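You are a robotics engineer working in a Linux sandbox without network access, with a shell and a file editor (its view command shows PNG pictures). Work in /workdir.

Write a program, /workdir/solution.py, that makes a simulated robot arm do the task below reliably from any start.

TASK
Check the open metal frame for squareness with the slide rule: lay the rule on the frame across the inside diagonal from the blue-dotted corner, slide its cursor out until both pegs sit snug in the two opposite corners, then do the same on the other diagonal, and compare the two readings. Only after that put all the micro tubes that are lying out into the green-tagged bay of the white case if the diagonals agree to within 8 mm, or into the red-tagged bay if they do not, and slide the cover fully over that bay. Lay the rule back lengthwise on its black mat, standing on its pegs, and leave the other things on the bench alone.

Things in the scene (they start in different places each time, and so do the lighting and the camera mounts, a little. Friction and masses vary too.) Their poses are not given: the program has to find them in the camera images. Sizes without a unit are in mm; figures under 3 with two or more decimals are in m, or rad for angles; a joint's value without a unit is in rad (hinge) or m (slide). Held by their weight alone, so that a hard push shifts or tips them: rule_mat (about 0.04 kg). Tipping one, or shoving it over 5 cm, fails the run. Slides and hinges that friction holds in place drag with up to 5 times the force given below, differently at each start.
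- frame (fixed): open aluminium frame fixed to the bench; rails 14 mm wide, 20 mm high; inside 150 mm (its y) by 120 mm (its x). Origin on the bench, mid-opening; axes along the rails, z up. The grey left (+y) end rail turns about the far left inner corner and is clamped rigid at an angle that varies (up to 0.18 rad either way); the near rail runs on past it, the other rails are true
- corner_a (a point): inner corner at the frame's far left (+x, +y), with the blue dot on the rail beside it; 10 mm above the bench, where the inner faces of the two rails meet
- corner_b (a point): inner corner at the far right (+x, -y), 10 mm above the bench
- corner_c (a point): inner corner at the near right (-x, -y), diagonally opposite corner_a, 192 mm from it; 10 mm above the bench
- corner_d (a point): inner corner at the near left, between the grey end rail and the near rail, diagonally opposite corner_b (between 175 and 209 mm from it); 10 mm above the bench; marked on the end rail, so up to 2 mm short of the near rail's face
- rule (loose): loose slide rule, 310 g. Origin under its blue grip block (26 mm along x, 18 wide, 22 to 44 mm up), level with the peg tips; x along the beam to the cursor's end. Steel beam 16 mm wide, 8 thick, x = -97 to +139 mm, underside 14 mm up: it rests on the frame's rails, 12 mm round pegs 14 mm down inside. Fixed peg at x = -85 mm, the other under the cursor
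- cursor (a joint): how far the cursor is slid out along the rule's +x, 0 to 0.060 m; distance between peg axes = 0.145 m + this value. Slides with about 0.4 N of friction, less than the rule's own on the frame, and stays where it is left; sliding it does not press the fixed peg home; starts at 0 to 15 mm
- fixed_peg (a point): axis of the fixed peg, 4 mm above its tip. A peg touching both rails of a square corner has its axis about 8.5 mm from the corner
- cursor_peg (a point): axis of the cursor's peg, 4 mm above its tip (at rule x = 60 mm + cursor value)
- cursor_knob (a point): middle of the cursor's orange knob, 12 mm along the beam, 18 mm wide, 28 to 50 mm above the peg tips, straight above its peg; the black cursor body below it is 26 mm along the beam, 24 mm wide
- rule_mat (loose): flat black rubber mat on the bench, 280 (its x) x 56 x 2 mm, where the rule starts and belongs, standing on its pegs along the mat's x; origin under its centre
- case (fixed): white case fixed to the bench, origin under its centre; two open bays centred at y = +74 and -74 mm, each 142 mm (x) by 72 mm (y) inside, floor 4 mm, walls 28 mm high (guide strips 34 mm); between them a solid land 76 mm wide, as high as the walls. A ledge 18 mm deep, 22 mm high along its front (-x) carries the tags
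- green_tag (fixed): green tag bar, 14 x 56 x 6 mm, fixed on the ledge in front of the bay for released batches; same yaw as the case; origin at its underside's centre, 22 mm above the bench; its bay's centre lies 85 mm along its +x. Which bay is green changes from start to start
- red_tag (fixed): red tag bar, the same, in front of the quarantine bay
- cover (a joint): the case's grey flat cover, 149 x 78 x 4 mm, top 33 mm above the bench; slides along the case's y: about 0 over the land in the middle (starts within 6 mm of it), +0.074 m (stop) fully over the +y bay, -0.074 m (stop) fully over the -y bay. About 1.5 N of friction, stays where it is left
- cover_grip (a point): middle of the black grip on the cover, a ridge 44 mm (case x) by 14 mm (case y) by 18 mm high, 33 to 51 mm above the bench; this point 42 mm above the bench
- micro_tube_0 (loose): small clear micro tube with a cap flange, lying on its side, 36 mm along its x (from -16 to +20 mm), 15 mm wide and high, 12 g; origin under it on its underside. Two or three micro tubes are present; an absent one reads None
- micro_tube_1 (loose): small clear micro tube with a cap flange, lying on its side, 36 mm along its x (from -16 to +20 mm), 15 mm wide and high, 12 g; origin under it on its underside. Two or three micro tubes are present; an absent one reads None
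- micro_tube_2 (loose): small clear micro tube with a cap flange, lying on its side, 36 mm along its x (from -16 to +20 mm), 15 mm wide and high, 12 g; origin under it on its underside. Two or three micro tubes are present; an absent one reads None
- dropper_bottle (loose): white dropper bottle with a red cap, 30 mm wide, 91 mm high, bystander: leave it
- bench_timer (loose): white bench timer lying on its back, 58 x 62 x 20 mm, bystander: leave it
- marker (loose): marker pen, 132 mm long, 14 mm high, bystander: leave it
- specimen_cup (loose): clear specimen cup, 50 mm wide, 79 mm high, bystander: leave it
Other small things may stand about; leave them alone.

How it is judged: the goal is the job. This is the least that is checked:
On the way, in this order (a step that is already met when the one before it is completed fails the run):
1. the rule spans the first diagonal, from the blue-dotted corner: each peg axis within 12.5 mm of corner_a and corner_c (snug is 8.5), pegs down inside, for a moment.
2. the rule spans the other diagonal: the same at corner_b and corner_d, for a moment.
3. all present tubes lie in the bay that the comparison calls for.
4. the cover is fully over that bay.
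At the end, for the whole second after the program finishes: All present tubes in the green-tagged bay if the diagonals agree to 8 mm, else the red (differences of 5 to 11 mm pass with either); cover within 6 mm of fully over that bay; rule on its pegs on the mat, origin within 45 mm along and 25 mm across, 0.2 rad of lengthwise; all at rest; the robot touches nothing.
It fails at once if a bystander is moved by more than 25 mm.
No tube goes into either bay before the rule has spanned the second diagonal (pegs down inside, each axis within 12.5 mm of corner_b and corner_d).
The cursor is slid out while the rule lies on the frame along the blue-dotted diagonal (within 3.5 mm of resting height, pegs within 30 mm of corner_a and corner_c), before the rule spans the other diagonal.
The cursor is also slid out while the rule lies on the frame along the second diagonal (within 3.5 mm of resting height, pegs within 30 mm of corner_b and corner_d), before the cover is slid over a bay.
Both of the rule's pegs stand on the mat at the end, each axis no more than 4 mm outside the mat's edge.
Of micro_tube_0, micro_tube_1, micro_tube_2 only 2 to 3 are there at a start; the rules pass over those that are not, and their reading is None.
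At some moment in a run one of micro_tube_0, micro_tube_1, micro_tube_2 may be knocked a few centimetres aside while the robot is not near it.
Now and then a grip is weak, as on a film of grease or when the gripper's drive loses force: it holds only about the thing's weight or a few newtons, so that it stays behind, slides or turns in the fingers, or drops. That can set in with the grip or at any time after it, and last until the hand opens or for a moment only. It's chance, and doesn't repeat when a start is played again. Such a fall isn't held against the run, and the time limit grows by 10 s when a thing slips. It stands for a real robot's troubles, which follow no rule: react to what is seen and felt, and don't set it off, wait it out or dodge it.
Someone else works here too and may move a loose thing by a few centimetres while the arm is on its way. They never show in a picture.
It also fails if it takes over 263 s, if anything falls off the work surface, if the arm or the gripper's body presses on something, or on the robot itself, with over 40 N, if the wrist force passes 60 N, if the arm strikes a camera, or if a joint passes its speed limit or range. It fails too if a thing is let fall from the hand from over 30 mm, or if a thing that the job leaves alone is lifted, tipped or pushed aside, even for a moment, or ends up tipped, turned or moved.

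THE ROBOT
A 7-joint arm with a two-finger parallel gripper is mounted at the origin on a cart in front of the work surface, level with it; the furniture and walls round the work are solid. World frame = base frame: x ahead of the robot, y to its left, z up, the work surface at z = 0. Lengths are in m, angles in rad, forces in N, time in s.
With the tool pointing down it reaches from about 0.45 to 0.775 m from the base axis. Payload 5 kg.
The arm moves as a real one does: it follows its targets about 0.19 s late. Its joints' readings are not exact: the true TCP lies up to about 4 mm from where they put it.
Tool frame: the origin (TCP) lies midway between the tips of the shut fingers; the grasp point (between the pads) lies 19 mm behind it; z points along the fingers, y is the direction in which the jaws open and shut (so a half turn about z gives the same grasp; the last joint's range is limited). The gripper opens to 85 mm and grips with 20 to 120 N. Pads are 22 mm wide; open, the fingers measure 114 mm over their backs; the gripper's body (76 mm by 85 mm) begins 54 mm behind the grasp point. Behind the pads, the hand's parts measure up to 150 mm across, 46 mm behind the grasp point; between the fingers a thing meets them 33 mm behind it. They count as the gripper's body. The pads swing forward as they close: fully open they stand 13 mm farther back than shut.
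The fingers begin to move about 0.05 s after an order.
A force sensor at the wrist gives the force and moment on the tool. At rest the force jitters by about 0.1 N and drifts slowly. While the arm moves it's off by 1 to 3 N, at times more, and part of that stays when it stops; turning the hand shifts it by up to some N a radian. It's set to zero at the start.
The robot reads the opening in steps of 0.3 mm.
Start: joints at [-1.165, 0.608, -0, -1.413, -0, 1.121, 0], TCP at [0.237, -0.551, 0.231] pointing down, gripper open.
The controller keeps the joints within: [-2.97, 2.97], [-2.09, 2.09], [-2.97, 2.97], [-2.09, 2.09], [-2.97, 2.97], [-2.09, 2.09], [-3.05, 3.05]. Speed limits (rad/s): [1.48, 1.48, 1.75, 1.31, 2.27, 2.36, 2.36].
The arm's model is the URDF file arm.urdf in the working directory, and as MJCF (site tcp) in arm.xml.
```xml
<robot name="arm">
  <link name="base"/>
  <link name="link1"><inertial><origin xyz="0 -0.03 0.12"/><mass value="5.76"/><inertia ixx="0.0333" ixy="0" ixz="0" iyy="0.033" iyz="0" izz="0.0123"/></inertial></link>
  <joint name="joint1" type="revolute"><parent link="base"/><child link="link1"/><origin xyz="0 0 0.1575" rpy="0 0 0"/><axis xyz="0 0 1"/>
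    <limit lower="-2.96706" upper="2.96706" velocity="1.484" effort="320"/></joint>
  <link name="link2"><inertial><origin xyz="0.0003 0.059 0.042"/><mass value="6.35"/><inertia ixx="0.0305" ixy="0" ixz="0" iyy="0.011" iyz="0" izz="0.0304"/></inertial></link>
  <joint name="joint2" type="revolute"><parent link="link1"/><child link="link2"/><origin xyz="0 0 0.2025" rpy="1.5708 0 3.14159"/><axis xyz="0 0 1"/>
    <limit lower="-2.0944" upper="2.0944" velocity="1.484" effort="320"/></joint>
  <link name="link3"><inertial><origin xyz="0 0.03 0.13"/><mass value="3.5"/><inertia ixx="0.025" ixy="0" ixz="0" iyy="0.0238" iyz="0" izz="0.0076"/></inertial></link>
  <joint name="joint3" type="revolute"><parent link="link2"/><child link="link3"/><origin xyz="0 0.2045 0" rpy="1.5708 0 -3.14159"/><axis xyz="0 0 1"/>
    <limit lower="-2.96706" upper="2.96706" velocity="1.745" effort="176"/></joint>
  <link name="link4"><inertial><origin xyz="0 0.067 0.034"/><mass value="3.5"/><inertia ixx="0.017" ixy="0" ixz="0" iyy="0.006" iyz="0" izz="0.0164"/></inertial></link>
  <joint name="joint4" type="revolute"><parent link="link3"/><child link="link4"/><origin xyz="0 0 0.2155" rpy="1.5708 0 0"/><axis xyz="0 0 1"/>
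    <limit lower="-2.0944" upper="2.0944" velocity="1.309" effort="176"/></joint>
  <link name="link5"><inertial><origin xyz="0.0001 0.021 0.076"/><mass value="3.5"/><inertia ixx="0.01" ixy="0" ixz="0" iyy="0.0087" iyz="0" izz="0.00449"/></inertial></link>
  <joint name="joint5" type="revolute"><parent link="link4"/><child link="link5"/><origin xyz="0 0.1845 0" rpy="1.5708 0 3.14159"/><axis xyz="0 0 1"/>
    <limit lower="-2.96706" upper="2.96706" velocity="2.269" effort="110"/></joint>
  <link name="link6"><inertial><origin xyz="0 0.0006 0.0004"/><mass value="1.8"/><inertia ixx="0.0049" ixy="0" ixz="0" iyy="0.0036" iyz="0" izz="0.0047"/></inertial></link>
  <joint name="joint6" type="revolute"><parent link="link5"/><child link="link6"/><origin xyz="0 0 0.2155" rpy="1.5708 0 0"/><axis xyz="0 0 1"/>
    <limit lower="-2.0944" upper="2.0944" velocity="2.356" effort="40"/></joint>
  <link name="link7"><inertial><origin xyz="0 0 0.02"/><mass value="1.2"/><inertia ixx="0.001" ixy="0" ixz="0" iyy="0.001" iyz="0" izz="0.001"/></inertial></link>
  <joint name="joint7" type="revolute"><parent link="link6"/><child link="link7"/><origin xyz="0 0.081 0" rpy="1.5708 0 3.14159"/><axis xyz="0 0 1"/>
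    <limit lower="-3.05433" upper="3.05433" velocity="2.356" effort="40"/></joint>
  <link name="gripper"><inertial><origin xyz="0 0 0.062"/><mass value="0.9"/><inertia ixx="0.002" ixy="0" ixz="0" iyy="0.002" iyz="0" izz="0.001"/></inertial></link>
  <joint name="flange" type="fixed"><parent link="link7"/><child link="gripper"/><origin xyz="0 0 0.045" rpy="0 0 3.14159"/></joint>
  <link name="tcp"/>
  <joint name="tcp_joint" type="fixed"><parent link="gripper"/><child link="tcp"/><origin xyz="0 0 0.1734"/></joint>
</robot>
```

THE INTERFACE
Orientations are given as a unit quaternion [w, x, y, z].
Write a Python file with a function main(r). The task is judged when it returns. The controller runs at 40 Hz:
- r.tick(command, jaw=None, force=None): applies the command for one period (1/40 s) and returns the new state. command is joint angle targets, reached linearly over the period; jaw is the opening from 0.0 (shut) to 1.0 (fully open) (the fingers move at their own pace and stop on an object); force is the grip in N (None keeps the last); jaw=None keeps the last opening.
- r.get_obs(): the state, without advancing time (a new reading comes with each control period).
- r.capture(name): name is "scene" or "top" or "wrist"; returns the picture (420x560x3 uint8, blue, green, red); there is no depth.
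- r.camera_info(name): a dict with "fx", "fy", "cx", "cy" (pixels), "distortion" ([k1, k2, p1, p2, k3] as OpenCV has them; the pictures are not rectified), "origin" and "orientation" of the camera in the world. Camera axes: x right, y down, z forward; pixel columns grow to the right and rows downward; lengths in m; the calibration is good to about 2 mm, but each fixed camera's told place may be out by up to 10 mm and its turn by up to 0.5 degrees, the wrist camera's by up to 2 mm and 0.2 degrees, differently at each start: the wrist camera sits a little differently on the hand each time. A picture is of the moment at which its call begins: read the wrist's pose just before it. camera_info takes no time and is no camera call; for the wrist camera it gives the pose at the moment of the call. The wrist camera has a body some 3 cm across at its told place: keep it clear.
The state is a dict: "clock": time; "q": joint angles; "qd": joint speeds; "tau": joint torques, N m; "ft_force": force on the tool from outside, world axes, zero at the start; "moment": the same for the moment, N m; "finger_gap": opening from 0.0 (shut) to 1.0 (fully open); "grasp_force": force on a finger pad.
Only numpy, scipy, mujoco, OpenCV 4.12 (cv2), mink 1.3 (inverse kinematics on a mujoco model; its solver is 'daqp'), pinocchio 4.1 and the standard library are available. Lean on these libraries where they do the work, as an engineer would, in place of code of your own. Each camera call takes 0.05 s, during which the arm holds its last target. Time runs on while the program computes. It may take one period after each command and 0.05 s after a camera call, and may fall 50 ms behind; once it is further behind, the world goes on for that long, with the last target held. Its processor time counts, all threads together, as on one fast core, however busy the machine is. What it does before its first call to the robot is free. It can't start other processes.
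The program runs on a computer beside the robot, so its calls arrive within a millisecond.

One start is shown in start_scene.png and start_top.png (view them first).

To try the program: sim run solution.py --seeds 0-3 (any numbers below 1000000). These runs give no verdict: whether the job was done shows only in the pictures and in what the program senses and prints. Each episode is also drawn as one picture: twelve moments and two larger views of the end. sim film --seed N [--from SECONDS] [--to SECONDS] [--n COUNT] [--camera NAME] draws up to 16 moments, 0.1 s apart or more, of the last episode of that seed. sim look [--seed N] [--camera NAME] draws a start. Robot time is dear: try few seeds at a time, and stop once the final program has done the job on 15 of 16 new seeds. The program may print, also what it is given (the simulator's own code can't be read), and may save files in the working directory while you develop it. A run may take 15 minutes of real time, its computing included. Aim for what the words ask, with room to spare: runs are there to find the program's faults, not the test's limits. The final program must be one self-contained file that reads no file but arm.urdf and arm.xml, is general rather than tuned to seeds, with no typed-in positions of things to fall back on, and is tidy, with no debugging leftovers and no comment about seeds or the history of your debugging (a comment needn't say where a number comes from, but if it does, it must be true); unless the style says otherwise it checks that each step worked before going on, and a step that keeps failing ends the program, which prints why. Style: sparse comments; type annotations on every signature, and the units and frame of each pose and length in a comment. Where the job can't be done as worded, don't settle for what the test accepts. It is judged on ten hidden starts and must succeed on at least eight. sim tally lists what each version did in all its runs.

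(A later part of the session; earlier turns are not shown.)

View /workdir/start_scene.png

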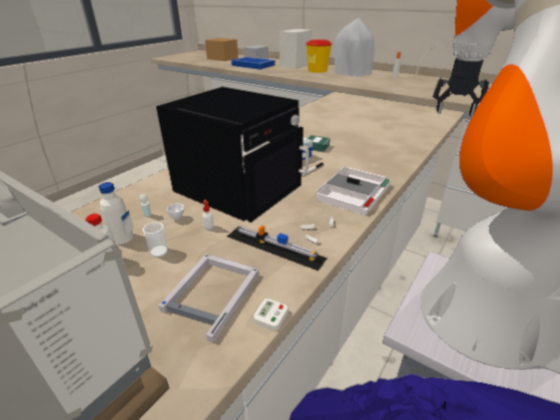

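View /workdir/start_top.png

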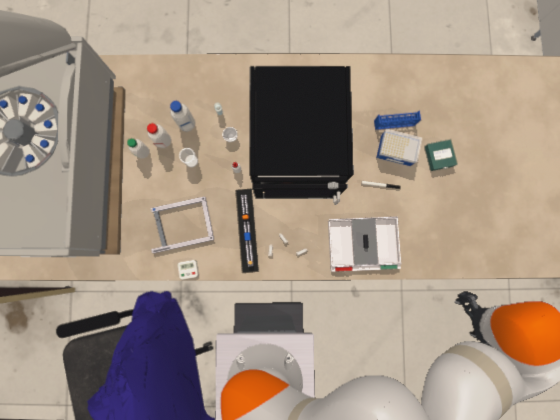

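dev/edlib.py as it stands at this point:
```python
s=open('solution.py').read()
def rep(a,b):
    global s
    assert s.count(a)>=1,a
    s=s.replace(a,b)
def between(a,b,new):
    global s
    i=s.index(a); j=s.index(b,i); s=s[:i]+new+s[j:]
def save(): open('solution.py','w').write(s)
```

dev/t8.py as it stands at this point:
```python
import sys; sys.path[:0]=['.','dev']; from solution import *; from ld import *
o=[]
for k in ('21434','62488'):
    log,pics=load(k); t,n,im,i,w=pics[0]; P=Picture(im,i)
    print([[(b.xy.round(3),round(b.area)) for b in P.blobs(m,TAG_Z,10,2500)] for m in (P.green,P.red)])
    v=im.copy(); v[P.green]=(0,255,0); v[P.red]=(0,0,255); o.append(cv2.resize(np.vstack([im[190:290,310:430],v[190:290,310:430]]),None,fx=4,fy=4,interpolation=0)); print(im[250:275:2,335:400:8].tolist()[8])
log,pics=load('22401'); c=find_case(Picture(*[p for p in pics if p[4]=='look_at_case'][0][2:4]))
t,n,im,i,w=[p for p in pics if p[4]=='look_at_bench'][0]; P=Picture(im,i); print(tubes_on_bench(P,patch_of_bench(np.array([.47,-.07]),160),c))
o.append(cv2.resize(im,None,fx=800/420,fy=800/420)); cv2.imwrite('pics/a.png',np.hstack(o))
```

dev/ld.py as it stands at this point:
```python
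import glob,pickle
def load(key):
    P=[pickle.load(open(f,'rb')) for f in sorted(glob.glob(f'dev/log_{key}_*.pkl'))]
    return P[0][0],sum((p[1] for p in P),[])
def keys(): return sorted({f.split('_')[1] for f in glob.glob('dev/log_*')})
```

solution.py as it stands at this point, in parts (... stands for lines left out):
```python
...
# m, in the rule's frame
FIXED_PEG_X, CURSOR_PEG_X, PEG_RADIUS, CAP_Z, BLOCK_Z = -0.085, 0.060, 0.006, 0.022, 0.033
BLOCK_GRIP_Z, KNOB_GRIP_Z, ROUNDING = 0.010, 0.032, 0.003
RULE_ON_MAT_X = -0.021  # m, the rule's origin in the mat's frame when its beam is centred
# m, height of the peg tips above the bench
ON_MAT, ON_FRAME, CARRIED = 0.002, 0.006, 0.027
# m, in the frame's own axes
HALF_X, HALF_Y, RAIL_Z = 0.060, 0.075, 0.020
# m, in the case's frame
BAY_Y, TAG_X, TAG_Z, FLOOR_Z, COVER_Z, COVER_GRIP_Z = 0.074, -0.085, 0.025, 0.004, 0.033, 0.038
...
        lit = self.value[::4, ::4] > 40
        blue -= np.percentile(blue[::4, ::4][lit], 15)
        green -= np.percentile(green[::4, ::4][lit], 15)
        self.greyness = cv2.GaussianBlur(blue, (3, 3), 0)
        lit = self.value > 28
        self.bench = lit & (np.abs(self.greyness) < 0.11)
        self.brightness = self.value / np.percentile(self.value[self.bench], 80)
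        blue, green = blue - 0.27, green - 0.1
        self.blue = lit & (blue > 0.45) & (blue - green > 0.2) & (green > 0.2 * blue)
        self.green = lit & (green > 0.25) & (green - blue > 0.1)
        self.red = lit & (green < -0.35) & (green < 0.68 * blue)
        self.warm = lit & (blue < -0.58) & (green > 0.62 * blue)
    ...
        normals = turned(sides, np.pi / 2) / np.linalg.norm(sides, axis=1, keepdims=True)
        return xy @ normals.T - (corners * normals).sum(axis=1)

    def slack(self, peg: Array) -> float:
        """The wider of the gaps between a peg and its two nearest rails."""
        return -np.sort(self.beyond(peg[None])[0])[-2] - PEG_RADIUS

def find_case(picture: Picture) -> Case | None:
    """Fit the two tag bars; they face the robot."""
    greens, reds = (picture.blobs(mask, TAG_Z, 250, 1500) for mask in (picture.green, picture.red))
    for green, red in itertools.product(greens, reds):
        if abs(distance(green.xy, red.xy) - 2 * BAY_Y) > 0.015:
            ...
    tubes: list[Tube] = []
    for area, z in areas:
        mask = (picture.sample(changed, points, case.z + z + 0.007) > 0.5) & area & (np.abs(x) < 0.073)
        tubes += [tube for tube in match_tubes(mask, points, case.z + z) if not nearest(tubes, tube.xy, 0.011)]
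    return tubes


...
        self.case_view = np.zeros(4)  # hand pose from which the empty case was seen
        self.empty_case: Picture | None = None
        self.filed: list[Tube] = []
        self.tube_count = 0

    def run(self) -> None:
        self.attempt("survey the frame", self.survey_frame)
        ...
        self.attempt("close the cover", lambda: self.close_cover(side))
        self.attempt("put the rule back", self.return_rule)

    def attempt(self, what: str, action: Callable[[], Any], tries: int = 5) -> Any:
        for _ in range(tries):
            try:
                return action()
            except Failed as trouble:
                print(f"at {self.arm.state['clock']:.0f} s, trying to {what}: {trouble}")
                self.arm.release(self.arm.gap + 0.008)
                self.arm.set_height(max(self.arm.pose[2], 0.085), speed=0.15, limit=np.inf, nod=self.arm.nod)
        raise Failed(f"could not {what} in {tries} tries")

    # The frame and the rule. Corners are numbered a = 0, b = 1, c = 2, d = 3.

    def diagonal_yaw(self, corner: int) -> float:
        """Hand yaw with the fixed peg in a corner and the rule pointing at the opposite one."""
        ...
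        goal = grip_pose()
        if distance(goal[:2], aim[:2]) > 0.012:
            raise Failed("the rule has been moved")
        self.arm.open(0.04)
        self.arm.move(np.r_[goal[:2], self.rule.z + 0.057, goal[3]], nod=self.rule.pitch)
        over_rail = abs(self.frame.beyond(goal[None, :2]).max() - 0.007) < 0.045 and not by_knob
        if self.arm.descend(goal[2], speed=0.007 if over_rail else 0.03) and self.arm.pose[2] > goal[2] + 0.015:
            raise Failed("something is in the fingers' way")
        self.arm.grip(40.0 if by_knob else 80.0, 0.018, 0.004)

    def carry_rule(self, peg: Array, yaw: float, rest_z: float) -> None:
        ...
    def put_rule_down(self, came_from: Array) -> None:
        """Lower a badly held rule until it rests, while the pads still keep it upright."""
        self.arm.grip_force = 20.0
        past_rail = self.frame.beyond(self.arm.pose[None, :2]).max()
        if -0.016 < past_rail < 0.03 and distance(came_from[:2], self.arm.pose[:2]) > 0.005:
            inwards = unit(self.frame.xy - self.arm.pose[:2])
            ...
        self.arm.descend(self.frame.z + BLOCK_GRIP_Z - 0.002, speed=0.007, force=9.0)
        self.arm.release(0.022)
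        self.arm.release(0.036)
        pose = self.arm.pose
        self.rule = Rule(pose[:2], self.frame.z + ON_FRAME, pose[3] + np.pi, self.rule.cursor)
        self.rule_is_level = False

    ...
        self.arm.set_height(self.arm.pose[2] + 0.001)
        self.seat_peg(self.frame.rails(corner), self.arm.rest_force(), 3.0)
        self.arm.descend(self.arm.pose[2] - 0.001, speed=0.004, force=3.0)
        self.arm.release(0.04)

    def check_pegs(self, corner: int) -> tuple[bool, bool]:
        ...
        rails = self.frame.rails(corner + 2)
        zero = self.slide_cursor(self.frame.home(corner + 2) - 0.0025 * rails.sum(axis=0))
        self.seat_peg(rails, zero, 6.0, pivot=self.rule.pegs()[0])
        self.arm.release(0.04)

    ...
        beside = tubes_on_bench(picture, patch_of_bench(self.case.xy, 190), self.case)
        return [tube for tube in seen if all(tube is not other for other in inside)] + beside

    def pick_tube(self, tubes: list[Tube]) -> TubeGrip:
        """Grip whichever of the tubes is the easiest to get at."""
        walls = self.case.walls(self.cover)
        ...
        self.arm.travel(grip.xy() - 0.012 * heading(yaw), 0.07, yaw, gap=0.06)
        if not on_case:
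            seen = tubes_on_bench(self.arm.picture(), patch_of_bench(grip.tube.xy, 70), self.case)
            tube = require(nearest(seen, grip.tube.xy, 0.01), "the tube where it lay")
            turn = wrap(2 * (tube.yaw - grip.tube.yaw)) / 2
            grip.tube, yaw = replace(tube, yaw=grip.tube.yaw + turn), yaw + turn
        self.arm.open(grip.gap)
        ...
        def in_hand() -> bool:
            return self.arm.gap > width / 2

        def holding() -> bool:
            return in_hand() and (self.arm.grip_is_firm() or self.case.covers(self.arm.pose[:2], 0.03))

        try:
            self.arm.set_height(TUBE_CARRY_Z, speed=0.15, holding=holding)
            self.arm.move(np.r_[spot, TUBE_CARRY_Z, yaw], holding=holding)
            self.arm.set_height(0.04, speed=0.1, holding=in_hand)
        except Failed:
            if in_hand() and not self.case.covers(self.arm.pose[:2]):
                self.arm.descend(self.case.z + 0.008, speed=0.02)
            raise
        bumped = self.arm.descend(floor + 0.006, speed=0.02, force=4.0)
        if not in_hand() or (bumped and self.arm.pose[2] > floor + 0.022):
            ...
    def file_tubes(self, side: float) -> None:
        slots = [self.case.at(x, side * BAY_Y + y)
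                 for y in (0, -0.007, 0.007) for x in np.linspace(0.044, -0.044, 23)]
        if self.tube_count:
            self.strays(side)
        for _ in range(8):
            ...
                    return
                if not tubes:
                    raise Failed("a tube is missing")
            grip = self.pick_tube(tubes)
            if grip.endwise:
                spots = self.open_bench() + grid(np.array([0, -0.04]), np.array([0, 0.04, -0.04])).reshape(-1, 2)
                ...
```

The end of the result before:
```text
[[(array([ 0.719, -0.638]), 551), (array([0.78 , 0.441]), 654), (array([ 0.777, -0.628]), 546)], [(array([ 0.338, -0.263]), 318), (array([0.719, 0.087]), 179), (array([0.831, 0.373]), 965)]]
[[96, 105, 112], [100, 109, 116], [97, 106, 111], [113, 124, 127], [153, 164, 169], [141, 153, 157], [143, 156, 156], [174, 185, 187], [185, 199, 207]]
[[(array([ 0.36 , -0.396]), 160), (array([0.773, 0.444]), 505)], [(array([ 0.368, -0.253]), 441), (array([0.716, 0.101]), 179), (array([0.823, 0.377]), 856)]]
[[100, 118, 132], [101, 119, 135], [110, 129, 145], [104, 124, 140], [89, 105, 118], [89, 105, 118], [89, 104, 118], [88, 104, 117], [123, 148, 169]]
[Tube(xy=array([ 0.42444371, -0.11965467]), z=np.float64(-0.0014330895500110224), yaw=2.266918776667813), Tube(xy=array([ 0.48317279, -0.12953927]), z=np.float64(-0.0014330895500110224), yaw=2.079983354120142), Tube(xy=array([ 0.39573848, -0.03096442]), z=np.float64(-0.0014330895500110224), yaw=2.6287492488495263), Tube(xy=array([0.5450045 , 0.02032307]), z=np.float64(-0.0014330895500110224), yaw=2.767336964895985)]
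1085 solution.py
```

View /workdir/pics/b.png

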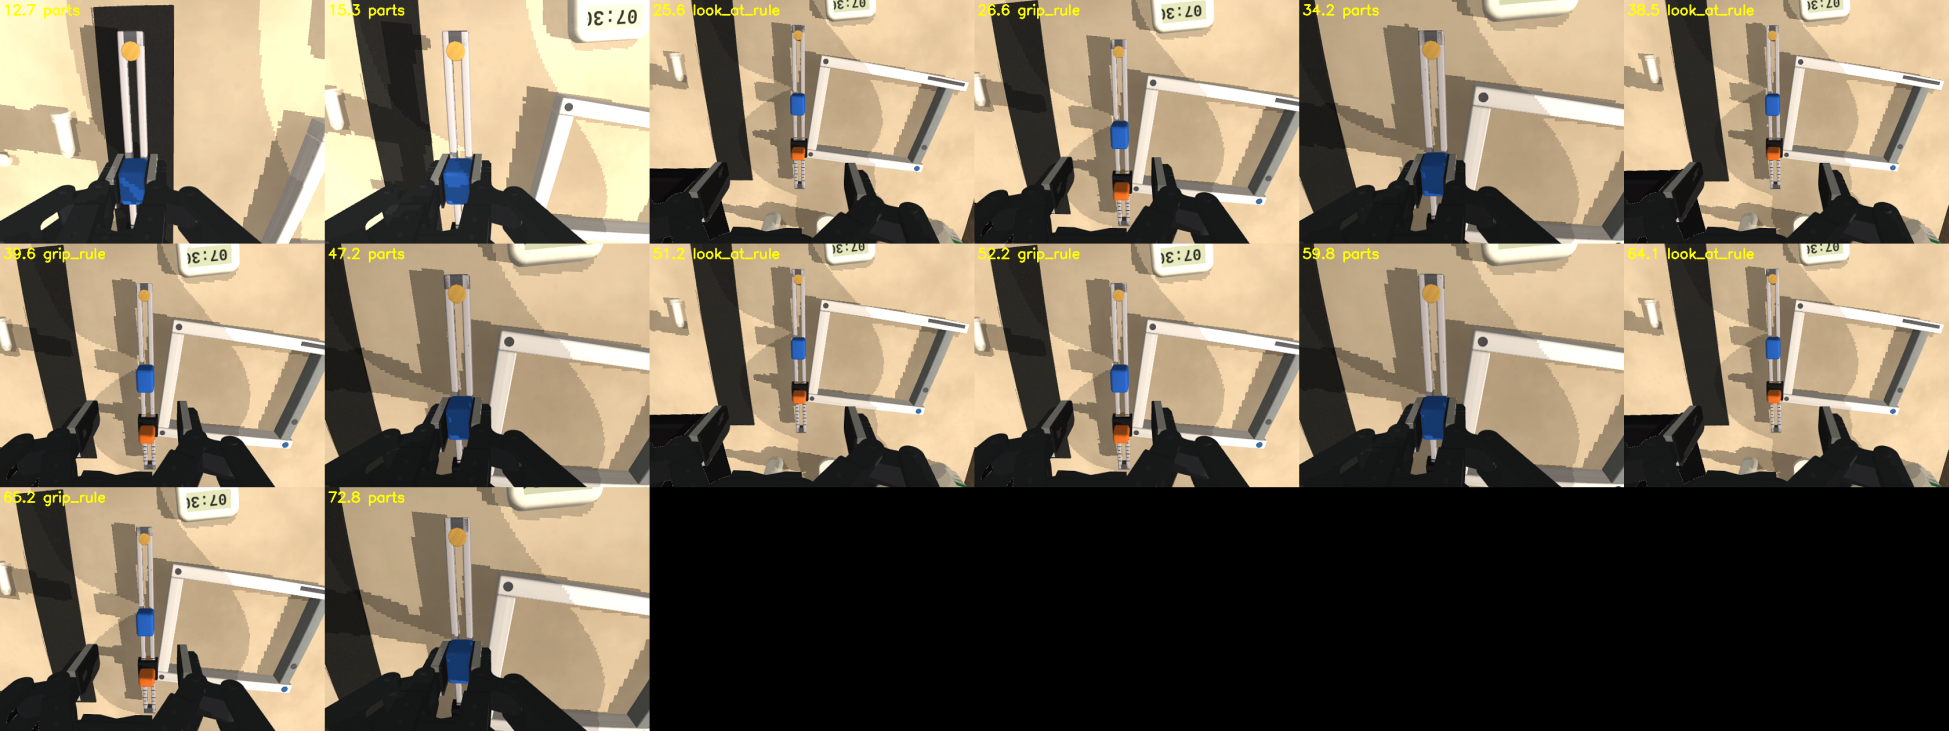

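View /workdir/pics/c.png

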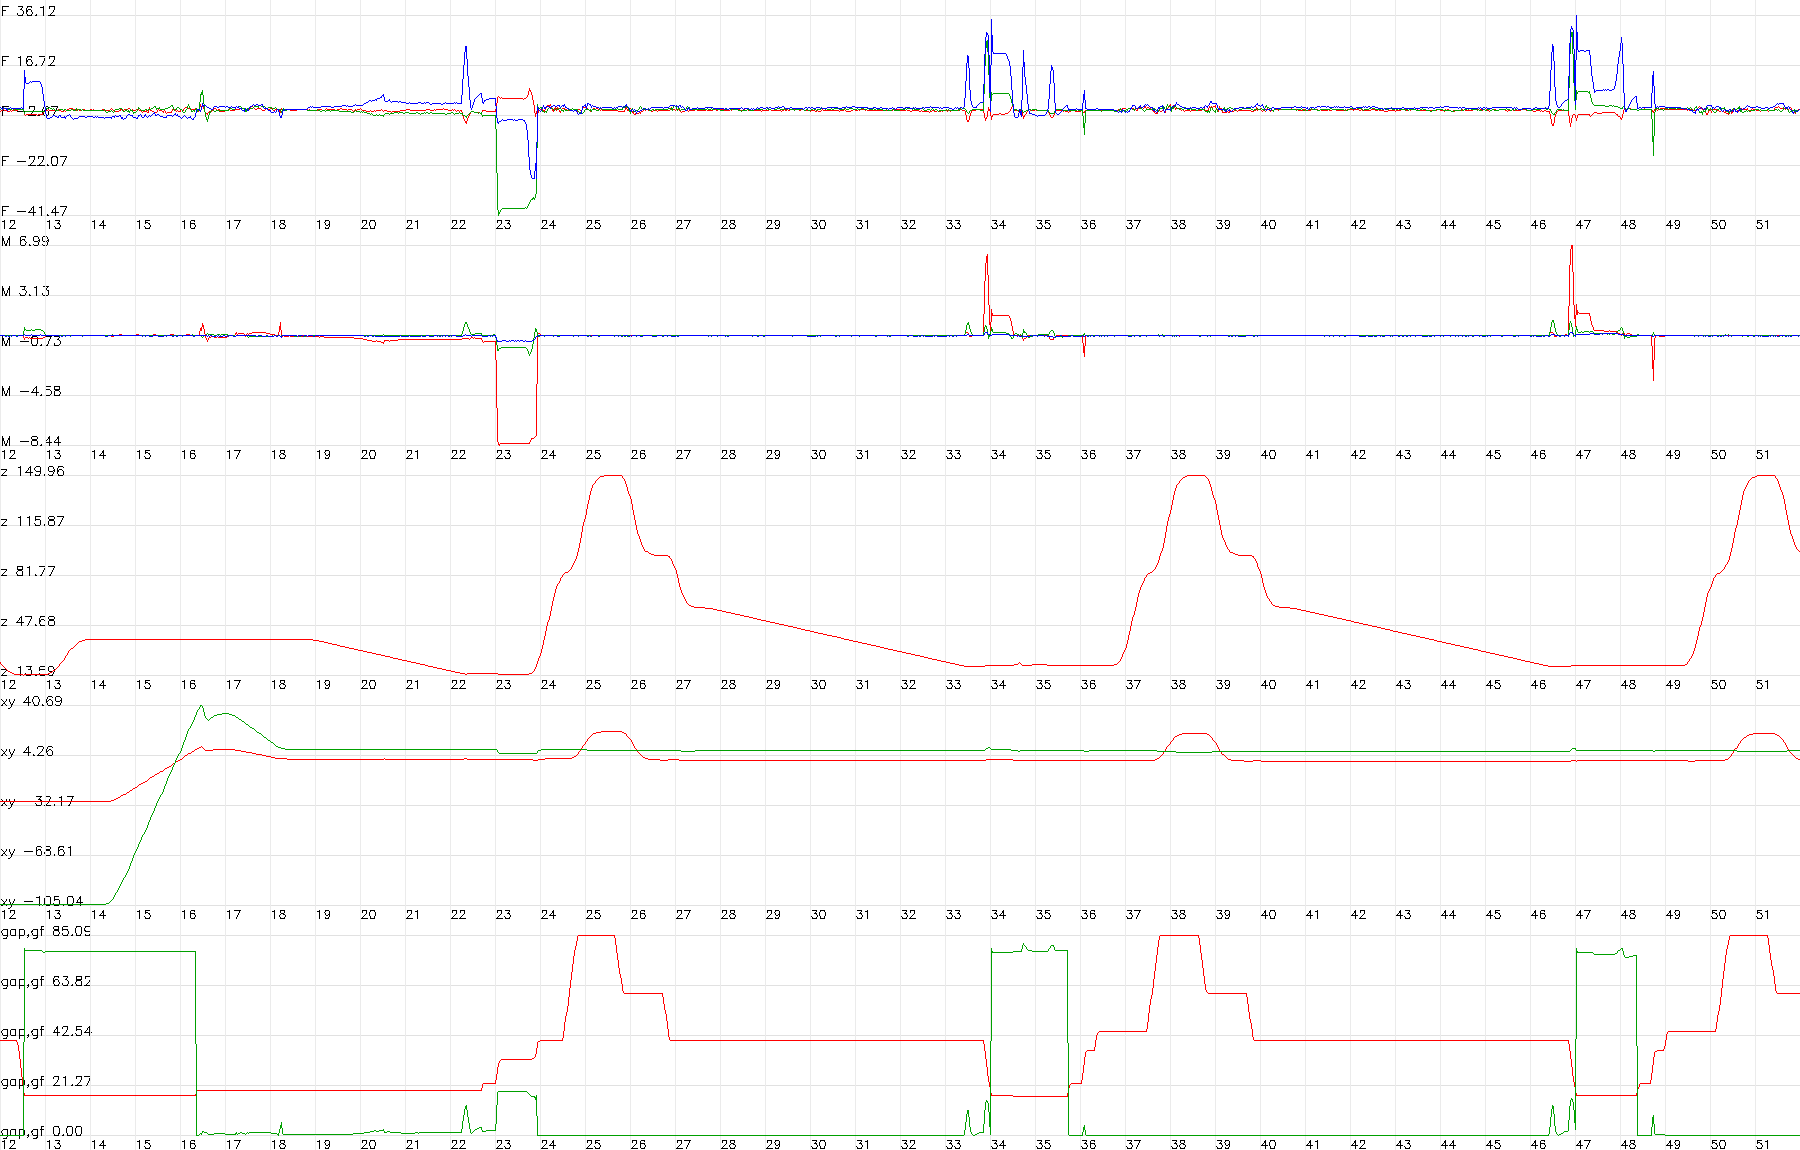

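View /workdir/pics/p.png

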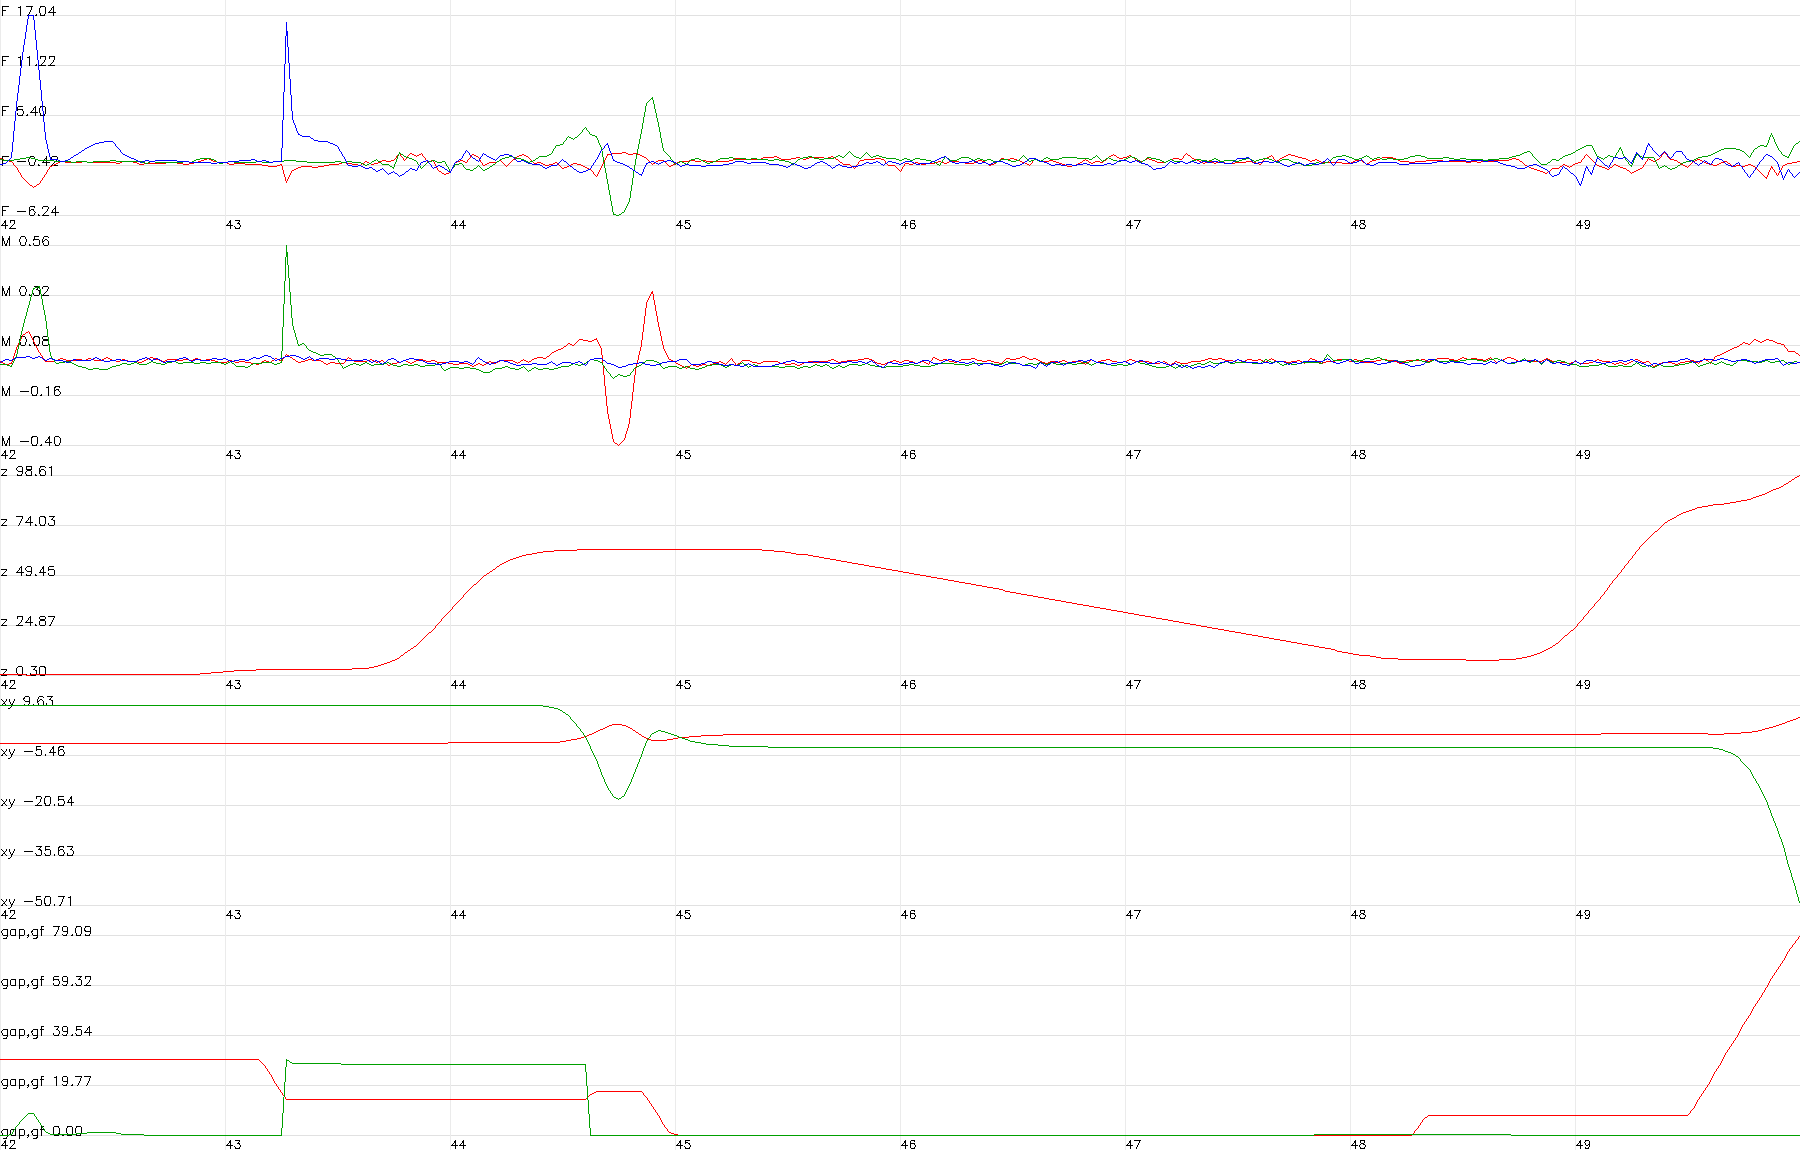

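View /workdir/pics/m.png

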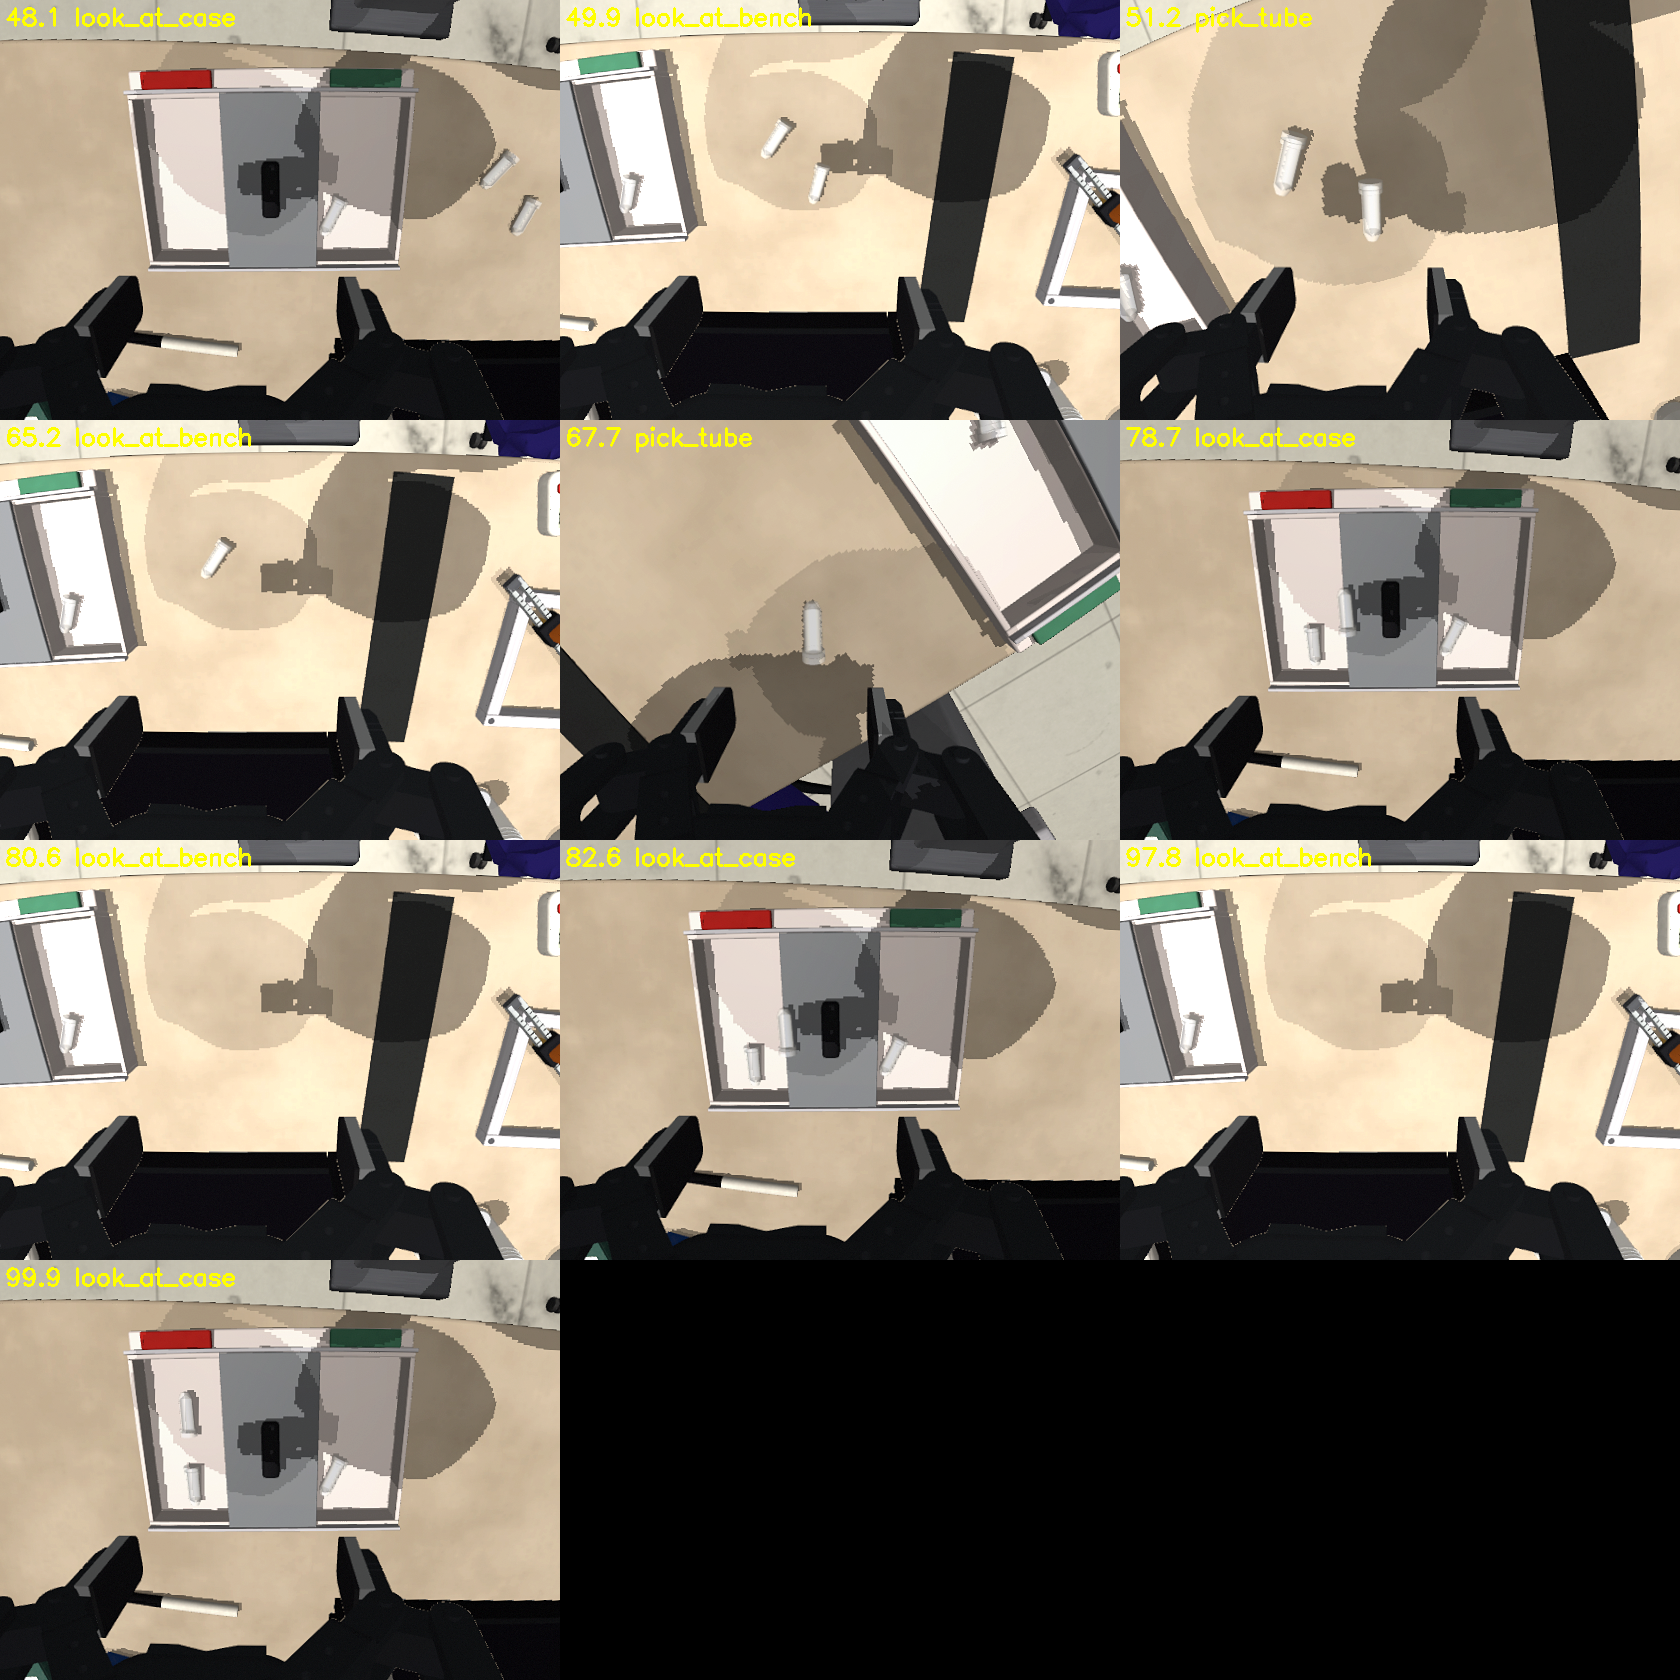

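```bash
cd /workdir; cat > dev/ed7.py <<'E'
from edlib import *
rep("(green > 0.25) & (green - blue > 0.1)","(green > 0.14) & (green - blue > 0.05)")
rep("(picture.blobs(mask, TAG_Z, 250, 1500) for","(picture.blobs(mask, TAG_Z, 100, 1500) for")
rep("        self.greyness = cv2.GaussianBlur(blue, (3, 3), 0)\n","""        # Blue against green still holds where the red channel is overexposed.
        self.greyness = np.minimum(*(cv2.GaussianBlur(ratio, (3, 3), 0) for ratio in (blue, 2 * (blue - green))))
""")
rep("""        tubes += [tube for tube in match_tubes(mask, points, case.z + z) if not nearest(tubes, tube.xy, 0.011)]
""","""        for tube in match_tubes(mask, points, case.z + z):
            ray = (tube.xy - picture.origin[:2]) / (tube.z - picture.origin[2])
            higher = [other for other in tubes if other.z > tube.z]
            if not nearest(higher, picture.on_plane(ray, case.z + COVER_Z), 0.013):
                tubes.append(tube)
""")
between("    def attempt","    # The frame and the rule.",'''    def attempt(self, what: str, action: Callable[[], Any], tries: int = 5) -> Any:
        for _ in range(tries):
            try:
                return action()
            except Failed as trouble:
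                print(f"at {self.arm.state['clock']:.0f} s, trying to {what}: {trouble}")
                if self.arm.jaw == 0:
                    self.arm.release(self.arm.gap + 0.008)
                self.arm.set_height(max(self.arm.pose[2], 0.085), speed=0.15, limit=np.inf, nod=self.arm.nod)
        raise Failed(f"could not {what} in {tries} tries")

''')
between("        self.arm.open(0.04)\n        self.arm.move(np.r_[goal[:2], self.rule.z","        self.arm.grip(40.0",'''        self.arm.open(RULE_GAP)
        self.arm.move(np.r_[goal[:2], self.rule.z + 0.057, goal[3]], nod=self.rule.pitch)
        stages = [(goal[2], 0.03)]
        if not by_knob and self.frame.rail_distance(goal[:2]) < 0.032:
            stages = [(max(goal[2], self.frame.z + RAIL_Z + 0.005), 0.03), (goal[2], 0.006)]
        if any(self.arm.descend(z, speed) for z, speed in stages):
            if self.arm.pose[2] > goal[2] + 0.015:
                raise Failed("something is in the fingers' way")
            self.arm.set_height(self.arm.pose[2] + 0.003, nod=self.arm.nod)
            self.arm.wait(0.2)
''')
rep("    def slack(self, peg",'''    def rail_distance(self, xy: Array) -> float:
        return abs(self.beyond(xy[None]).max() - RAIL_WIDTH / 2) - RAIL_WIDTH / 2

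    def slack(self, peg''')
rep("HALF_X, HALF_Y, RAIL_Z = 0.060, 0.075, 0.020","HALF_X, HALF_Y, RAIL_Z, RAIL_WIDTH = 0.060, 0.075, 0.020, 0.014")
rep("RULE_ON_MAT_X =","RULE_GAP = 0.032  # m, jaw opening round the block or the knob\nRULE_ON_MAT_X =")
between("        past_rail = self.frame.beyond","        pose = self.arm.pose\n",'''        xy = self.arm.pose[:2]
        if self.frame.rail_distance(xy) < 0.032:
            inwards = unit(self.frame.xy - xy)
            clear = [shift for shift in np.arange(-0.1, 0.1, 0.002)
                     if self.frame.rail_distance(xy + shift * inwards) > 0.035]
            shift = min(clear, key=lambda s: abs(s - 0.008 * np.sign(inwards @ (came_from[:2] - xy))))
            way = np.r_[np.sign(shift) * inwards, 0.0, 0.0]
            self.arm.touch(way, abs(shift), 6.0, self.arm.rest_force(), speed=0.025)
        self.arm.descend(self.frame.z + BLOCK_GRIP_Z - 0.002, speed=0.007, force=9.0)
        self.arm.release(0.023)
''')
rep("self.arm.release(0.04)","self.arm.release(RULE_GAP)")
rep("        finally:\n            self.arm.release(RULE_GAP)","        finally:\n            self.arm.release(0.035)")
rep("""            if in_hand() and not self.case.covers(self.arm.pose[:2]):
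                self.arm.descend(self.case.z + 0.008, speed=0.02)
""","""            self.arm.wait(0.4)
            if in_hand():
                self.arm.set_height(min(self.arm.pose[2], 0.056), speed=0.05)
                self.arm.descend(self.case.z + 0.012, speed=0.007 if near_case() else 0.015)
""")
rep("""        def holding() -> bool:
            return in_hand() and (self.arm.grip_is_firm() or self.case.covers(self.arm.pose[:2], 0.03))
""","""        def near_case() -> bool:
            return bool(self.case.covers(self.arm.pose[:2], 0.03))

        def holding() -> bool:
            return in_hand() and (self.arm.grip_is_firm() or near_case())
""")
rep("                self.arm.set_height(min(self.arm.pose[2], 0.056), speed=0.05)\n","")
rep("        self.tube_count = 0\n","        self.first_seen: list[Tube] = []\n        self.false_sightings: list[Tube] = []\n")
rep("""            tube = require(nearest(seen, grip.tube.xy, 0.01), "the tube where it lay")
""","""            tube = nearest(seen, grip.tube.xy, 0.01)
            if tube is None:
                self.false_sightings.append(grip.tube)
                raise Failed("there is no tube where one was seen")
""")
between("        if self.tube_count:","            grip = self.pick_tube",'''        if self.first_seen:
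            self.strays(side)
        for _ in range(8):
            tubes = self.credible(self.look_at_bench())
            print("DBG tubes", len(tubes), self.arm.state['clock'])
            self.first_seen = self.first_seen or tubes
            tubes = tubes or self.credible(self.strays(side))
            if not tubes:
                if len(self.filed) >= max(len(self.credible(self.first_seen)), 2):
                    return
                self.false_sightings.clear()
                raise Failed("a tube is missing")
''')
rep("    def pick_tube",'''    def credible(self, tubes: list[Tube]) -> list[Tube]:
        return [tube for tube in tubes if not nearest(self.false_sightings, tube.xy, 0.006)]

    def pick_tube''')
save()
E
python dev/ed7.py; python dev/t8.py | cut -c1-700; mkdir -p dev/tops; for s in $(seq 100 179); do p=$(sim look --seed $s --camera top | cut -d' ' -f2); mv $p dev/tops/$s.png; done
cat > dev/t9.py <<'E'
import sys,glob; sys.path[:0]=['.','dev']; from solution import *; from ld import *
i=load('21434')[1][0][3]
for f in sorted(glob.glob('dev/tops/*.png')):
    P=Picture(cv2.imread(f),i); r,fr,c=spot_rule(P),spot_frame(P),find_case(P)
    ok=r and fr and c and distance(r.xy,np.array([.47,.07]))<.07 and abs(r.yaw)<.2 and distance(fr.xy,np.array([.52,.28]))<.07 and distance(c.xy,np.array([.45,-.32]))<.07
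    g=[round(b.area) for b in P.blobs(P.green,TAG_Z,10,2500) if b.xy[0]<.5 and -.5<b.xy[1]<0]; rr=[round(b.area) for b in P.blobs(P.red,TAG_Z,10,2500) if b.xy[0]<.5 and -.5<b.xy[1]<0]
    k=[round(b.area) for b in P.blobs(P.warm,.043,10,2500) if .45<b.xy[0]<.6 and 0<b.xy[1]<.15]; bl=[round(b.area) for b in P.blobs(P.blue,.037,10,2500) if .4<b.xy[0]<.6 and 0<b.xy[1]<.15]
    print(f[9:12],'ok' if ok else ('BAD',r,fr,c),g,rr,k,bl,end=' | ')
E
python dev/t9.py
```

```text
[[(array([ 0.338, -0.41 ]), 307), (array([0.78 , 0.441]), 699)], [(array([ 0.338, -0.263]), 318), (array([0.719, 0.087]), 179), (array([0.831, 0.373]), 965)]]
[[96, 105, 112], [100, 109, 116], [97, 106, 111], [113, 124, 127], [153, 164, 169], [141, 153, 157], [143, 156, 156], [174, 185, 187], [185, 199, 207]]
[[(array([ 0.361, -0.401]), 400), (array([0.773, 0.444]), 602)], [(array([ 0.368, -0.253]), 441), (array([0.716, 0.101]), 179), (array([0.823, 0.377]), 856)]]
[[100, 118, 132], [101, 119, 135], [110, 129, 145], [104, 124, 140], [89, 105, 118], [89, 105, 118], [89, 104, 118], [88, 104, 117], [123, 148, 169]]
[Tube(xy=array([ 0.42420562, -0.11932597]), z=np.float64(-0.0009387322273449444), yaw=2.273177868640983), Tube(xy=array([ 0.48301965, -0.12933352]), z=np.float64(-0.0009387322273449444), yaw=2.0799219415002193), Tube(xy=array([ 0.39573093, -0.03097624]), z=np.float64(-0.0009387322273449444), yaw=2.627323721159471)]
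100 ('BAD', None, Frame(xy=array([0.53128409, 0.27726009]), z=0.0, yaw=-0.26137875940649513, skew=-0.13011665712857878), Case(xy=array([ 0.42851541, -0.31732171]), z=np.float64(-0.0035083392444420418), yaw=np.float64(0.17537289928179228), green_side=1.0)) [524] [540] [147] [345] | 101 ok [515] [661] [199] [428] | 102 ok [506] [533] [206] [357] | 103 ok [538] [550] [235] [489] | 104 ok [574] [558] [252] [460] | 105 ok [529] [561] [236] [439] | 106 ok [508] [601] [273] [510] | 107 ok [567] [617] [230] [452] | 108 ok [569] [607] [242] [512] | 109 ok [507] [515] [246] [510] | 110 ok [561] [593] [256] [467] | 111 ('BAD', Rule(xy=array([0.43725714, 0.01844343]), z=0.002, yaw=0.10250217414246511, cursor=0.0050701507966366965, pitch=0.0, roll=0.0), Frame(xy=array([0.47836046, 0.21981277]), z=0.0, yaw=0.08546787695383906, skew=-0.1564502818028788), Case(xy=array([ 0.42847836, -0.36181838]), z=np.float64(0.008534200306883599), yaw=np.float64(0.1415496280290245), green_side=-1.0)) [532] [537] [245] [478] | 112 ok [539] [586] [256] [448] | 113 ok [472] [528] [189] [345] | 114 ok [508] [516] [216] [481] | 115 ok [555] [580] [220] [323] | 116 ok [576] [576] [210] [354] | 117 ok [509] [584] [267] [428] | 118 ok [498] [556] [256] [448] | 119 ok [523] [589] [204] [469] | 120 ok [558] [553] [200] [487] | 121 ok [350] [487] [189] [360] | 122 ('BAD', None, Frame(xy=array([0.53460805, 0.25384177]), z=0.0, yaw=-0.14113967062654464, skew=0.15632613051188304), Case(xy=array([ 0.4519651 , -0.34919548]), z=np.float64(-0.0027011380142920316), yaw=np.float64(0.04841127233244856), green_side=-1.0)) [500] [517] [147] [356] | 123 ok [554] [579] [243] [472] | 124 ok [527] [593] [209] [432] | 125 ('BAD', None, Frame(xy=array([0.55214897, 0.23464244]), z=0.0, yaw=-0.19527237457531998, skew=-0.14040542593024696), Case(xy=array([ 0.42135005, -0.35375702]), z=np.float64(0.002610398658991408), yaw=np.float64(-0.13314533452244565), green_side=1.0)) [521] [544] [163] [377] | 126 ok [530] [560] [246] [470]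 | 127 ok [453] [587] [231] [403] | 128 ok [446] [521] [253] [445] | 129 ok [569] [598] [262] [469] | 130 ok [538] [570] [253] [466] | 131 ok [517] [585] [227] [461] | 132 ok [524] [559] [247] [456] | 133 ok [531] [557] [188] [375] | 134 ('BAD', Rule(xy=array([0.43358888, 0.02695009]), z=0.002, yaw=-0.07041769903535226, cursor=0.005042039722383776, pitch=0.0, roll=0.0), Frame(xy=array([0.52004109, 0.23875048]), z=0.0, yaw=0.12816000956861107, skew=-0.04140845685911465), Case(xy=array([ 0.4109765 , -0.37847089]), z=np.float64(0.0022244632362967615), yaw=np.float64(-0.10959262909421466), green_side=1.0)) [521] [572] [235] [468] | 135 ok [491] [574] [232] [372] | 136 ok [466] [534] [178] [334] | 137 ok [553] [574] [247] [486] | 138 ok [425] [563] [183] [306] | 139 ok [554] [548] [220] [390] | 140 ok [534] [540] [230] [432] | 141 ok [588] [606] [266] [478] | 142 ok [516] [602] [193] [364] | 143 ok [439] [560] [231] [356] | 144 ok [503] [534] [173] [334] | 145 ok [512] [509] [205] [418] | 146 ok [341] [617] [230] [375] | 147 ok [543] [542] [250] [488] | 148 ok [560] [584] [243] [461] | 149 ok [464] [552] [236] [444] | 150 ok [545] [621] [236] [443] | 151 ok [531] [577] [221] [340] | 152 ok [526] [585] [242] [433] | 153 ok [237] [459] [236] [370] | 154 ok [534] [569] [231] [439] | 155 ok [597] [598] [231] [438] | 156 ok [537] [591] [245] [416] | 157 ok [560] [581] [257] [454] | 158 ok [541] [552] [193] [317] | 159 ok [566] [549] [193] [484] | 160 ok [516] [656] [199] [369] | 161 ok [507] [515] [256] [531] | 162 ok [499] [568] [215] [537] | 163 ok [567] [538] [250] [489] | 164 ok [520] [589] [229] [477] | 165 ok [467] [510] [211] [357] | 166 ok [536] [583] [257] [454] | 167 ok [555] [581] [257] [490] | 168 ok [597] [629] [267] [511] | 169 ('BAD', None, Frame(xy=array([0.52328791, 0.2670306 ]), z=0.0, yaw=0.0792331526696386, skew=-0.07929827152396918), Case(xy=array([ 0.45239247, -0.36394946]), z=np.float64(0.011660154596686366), yaw=np.float64(0.1222512061010927), green_side=-1.0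)) [562] [577] [153] [361] | 170 ok [522] [596] [247] [450] | 171 ok [311] [427] [174] [351] | 172 ok [522] [581] [242] [434] | 173 ('BAD', None, Frame(xy=array([0.47836185, 0.25255772]), z=0.0, yaw=-0.01681685000280675, skew=0.13308946194254156), Case(xy=array([ 0.39781086, -0.33865097]), z=np.float64(-0.0076642756861663), yaw=np.float64(-0.06957240338910636), green_side=-1.0)) [295] [539] [157] [339] | 174 ('BAD', None, Frame(xy=array([0.50892861, 0.26777972]), z=0.0, yaw=-0.05601395562489442, skew=-0.13419141680811864), Case(xy=array([ 0.39918529, -0.36291512]), z=np.float64(-0.0005802923381920891), yaw=np.float64(0.07720499118731511), green_side=-1.0)) [502] [540] [167] [353] | 175 ok [602] [612] [245] [499] | 176 ok [558] [586] [220] [475] | 177 ('BAD', None, Frame(xy=array([0.51295915, 0.25151583]), z=0.0, yaw=0.01870613509620056, skew=-0.1400431584832087), None) [] [562] [204] [182] | 178 ok [511] [546] [236] [474] | 179 ok [538] [565] [215] [471] |
```

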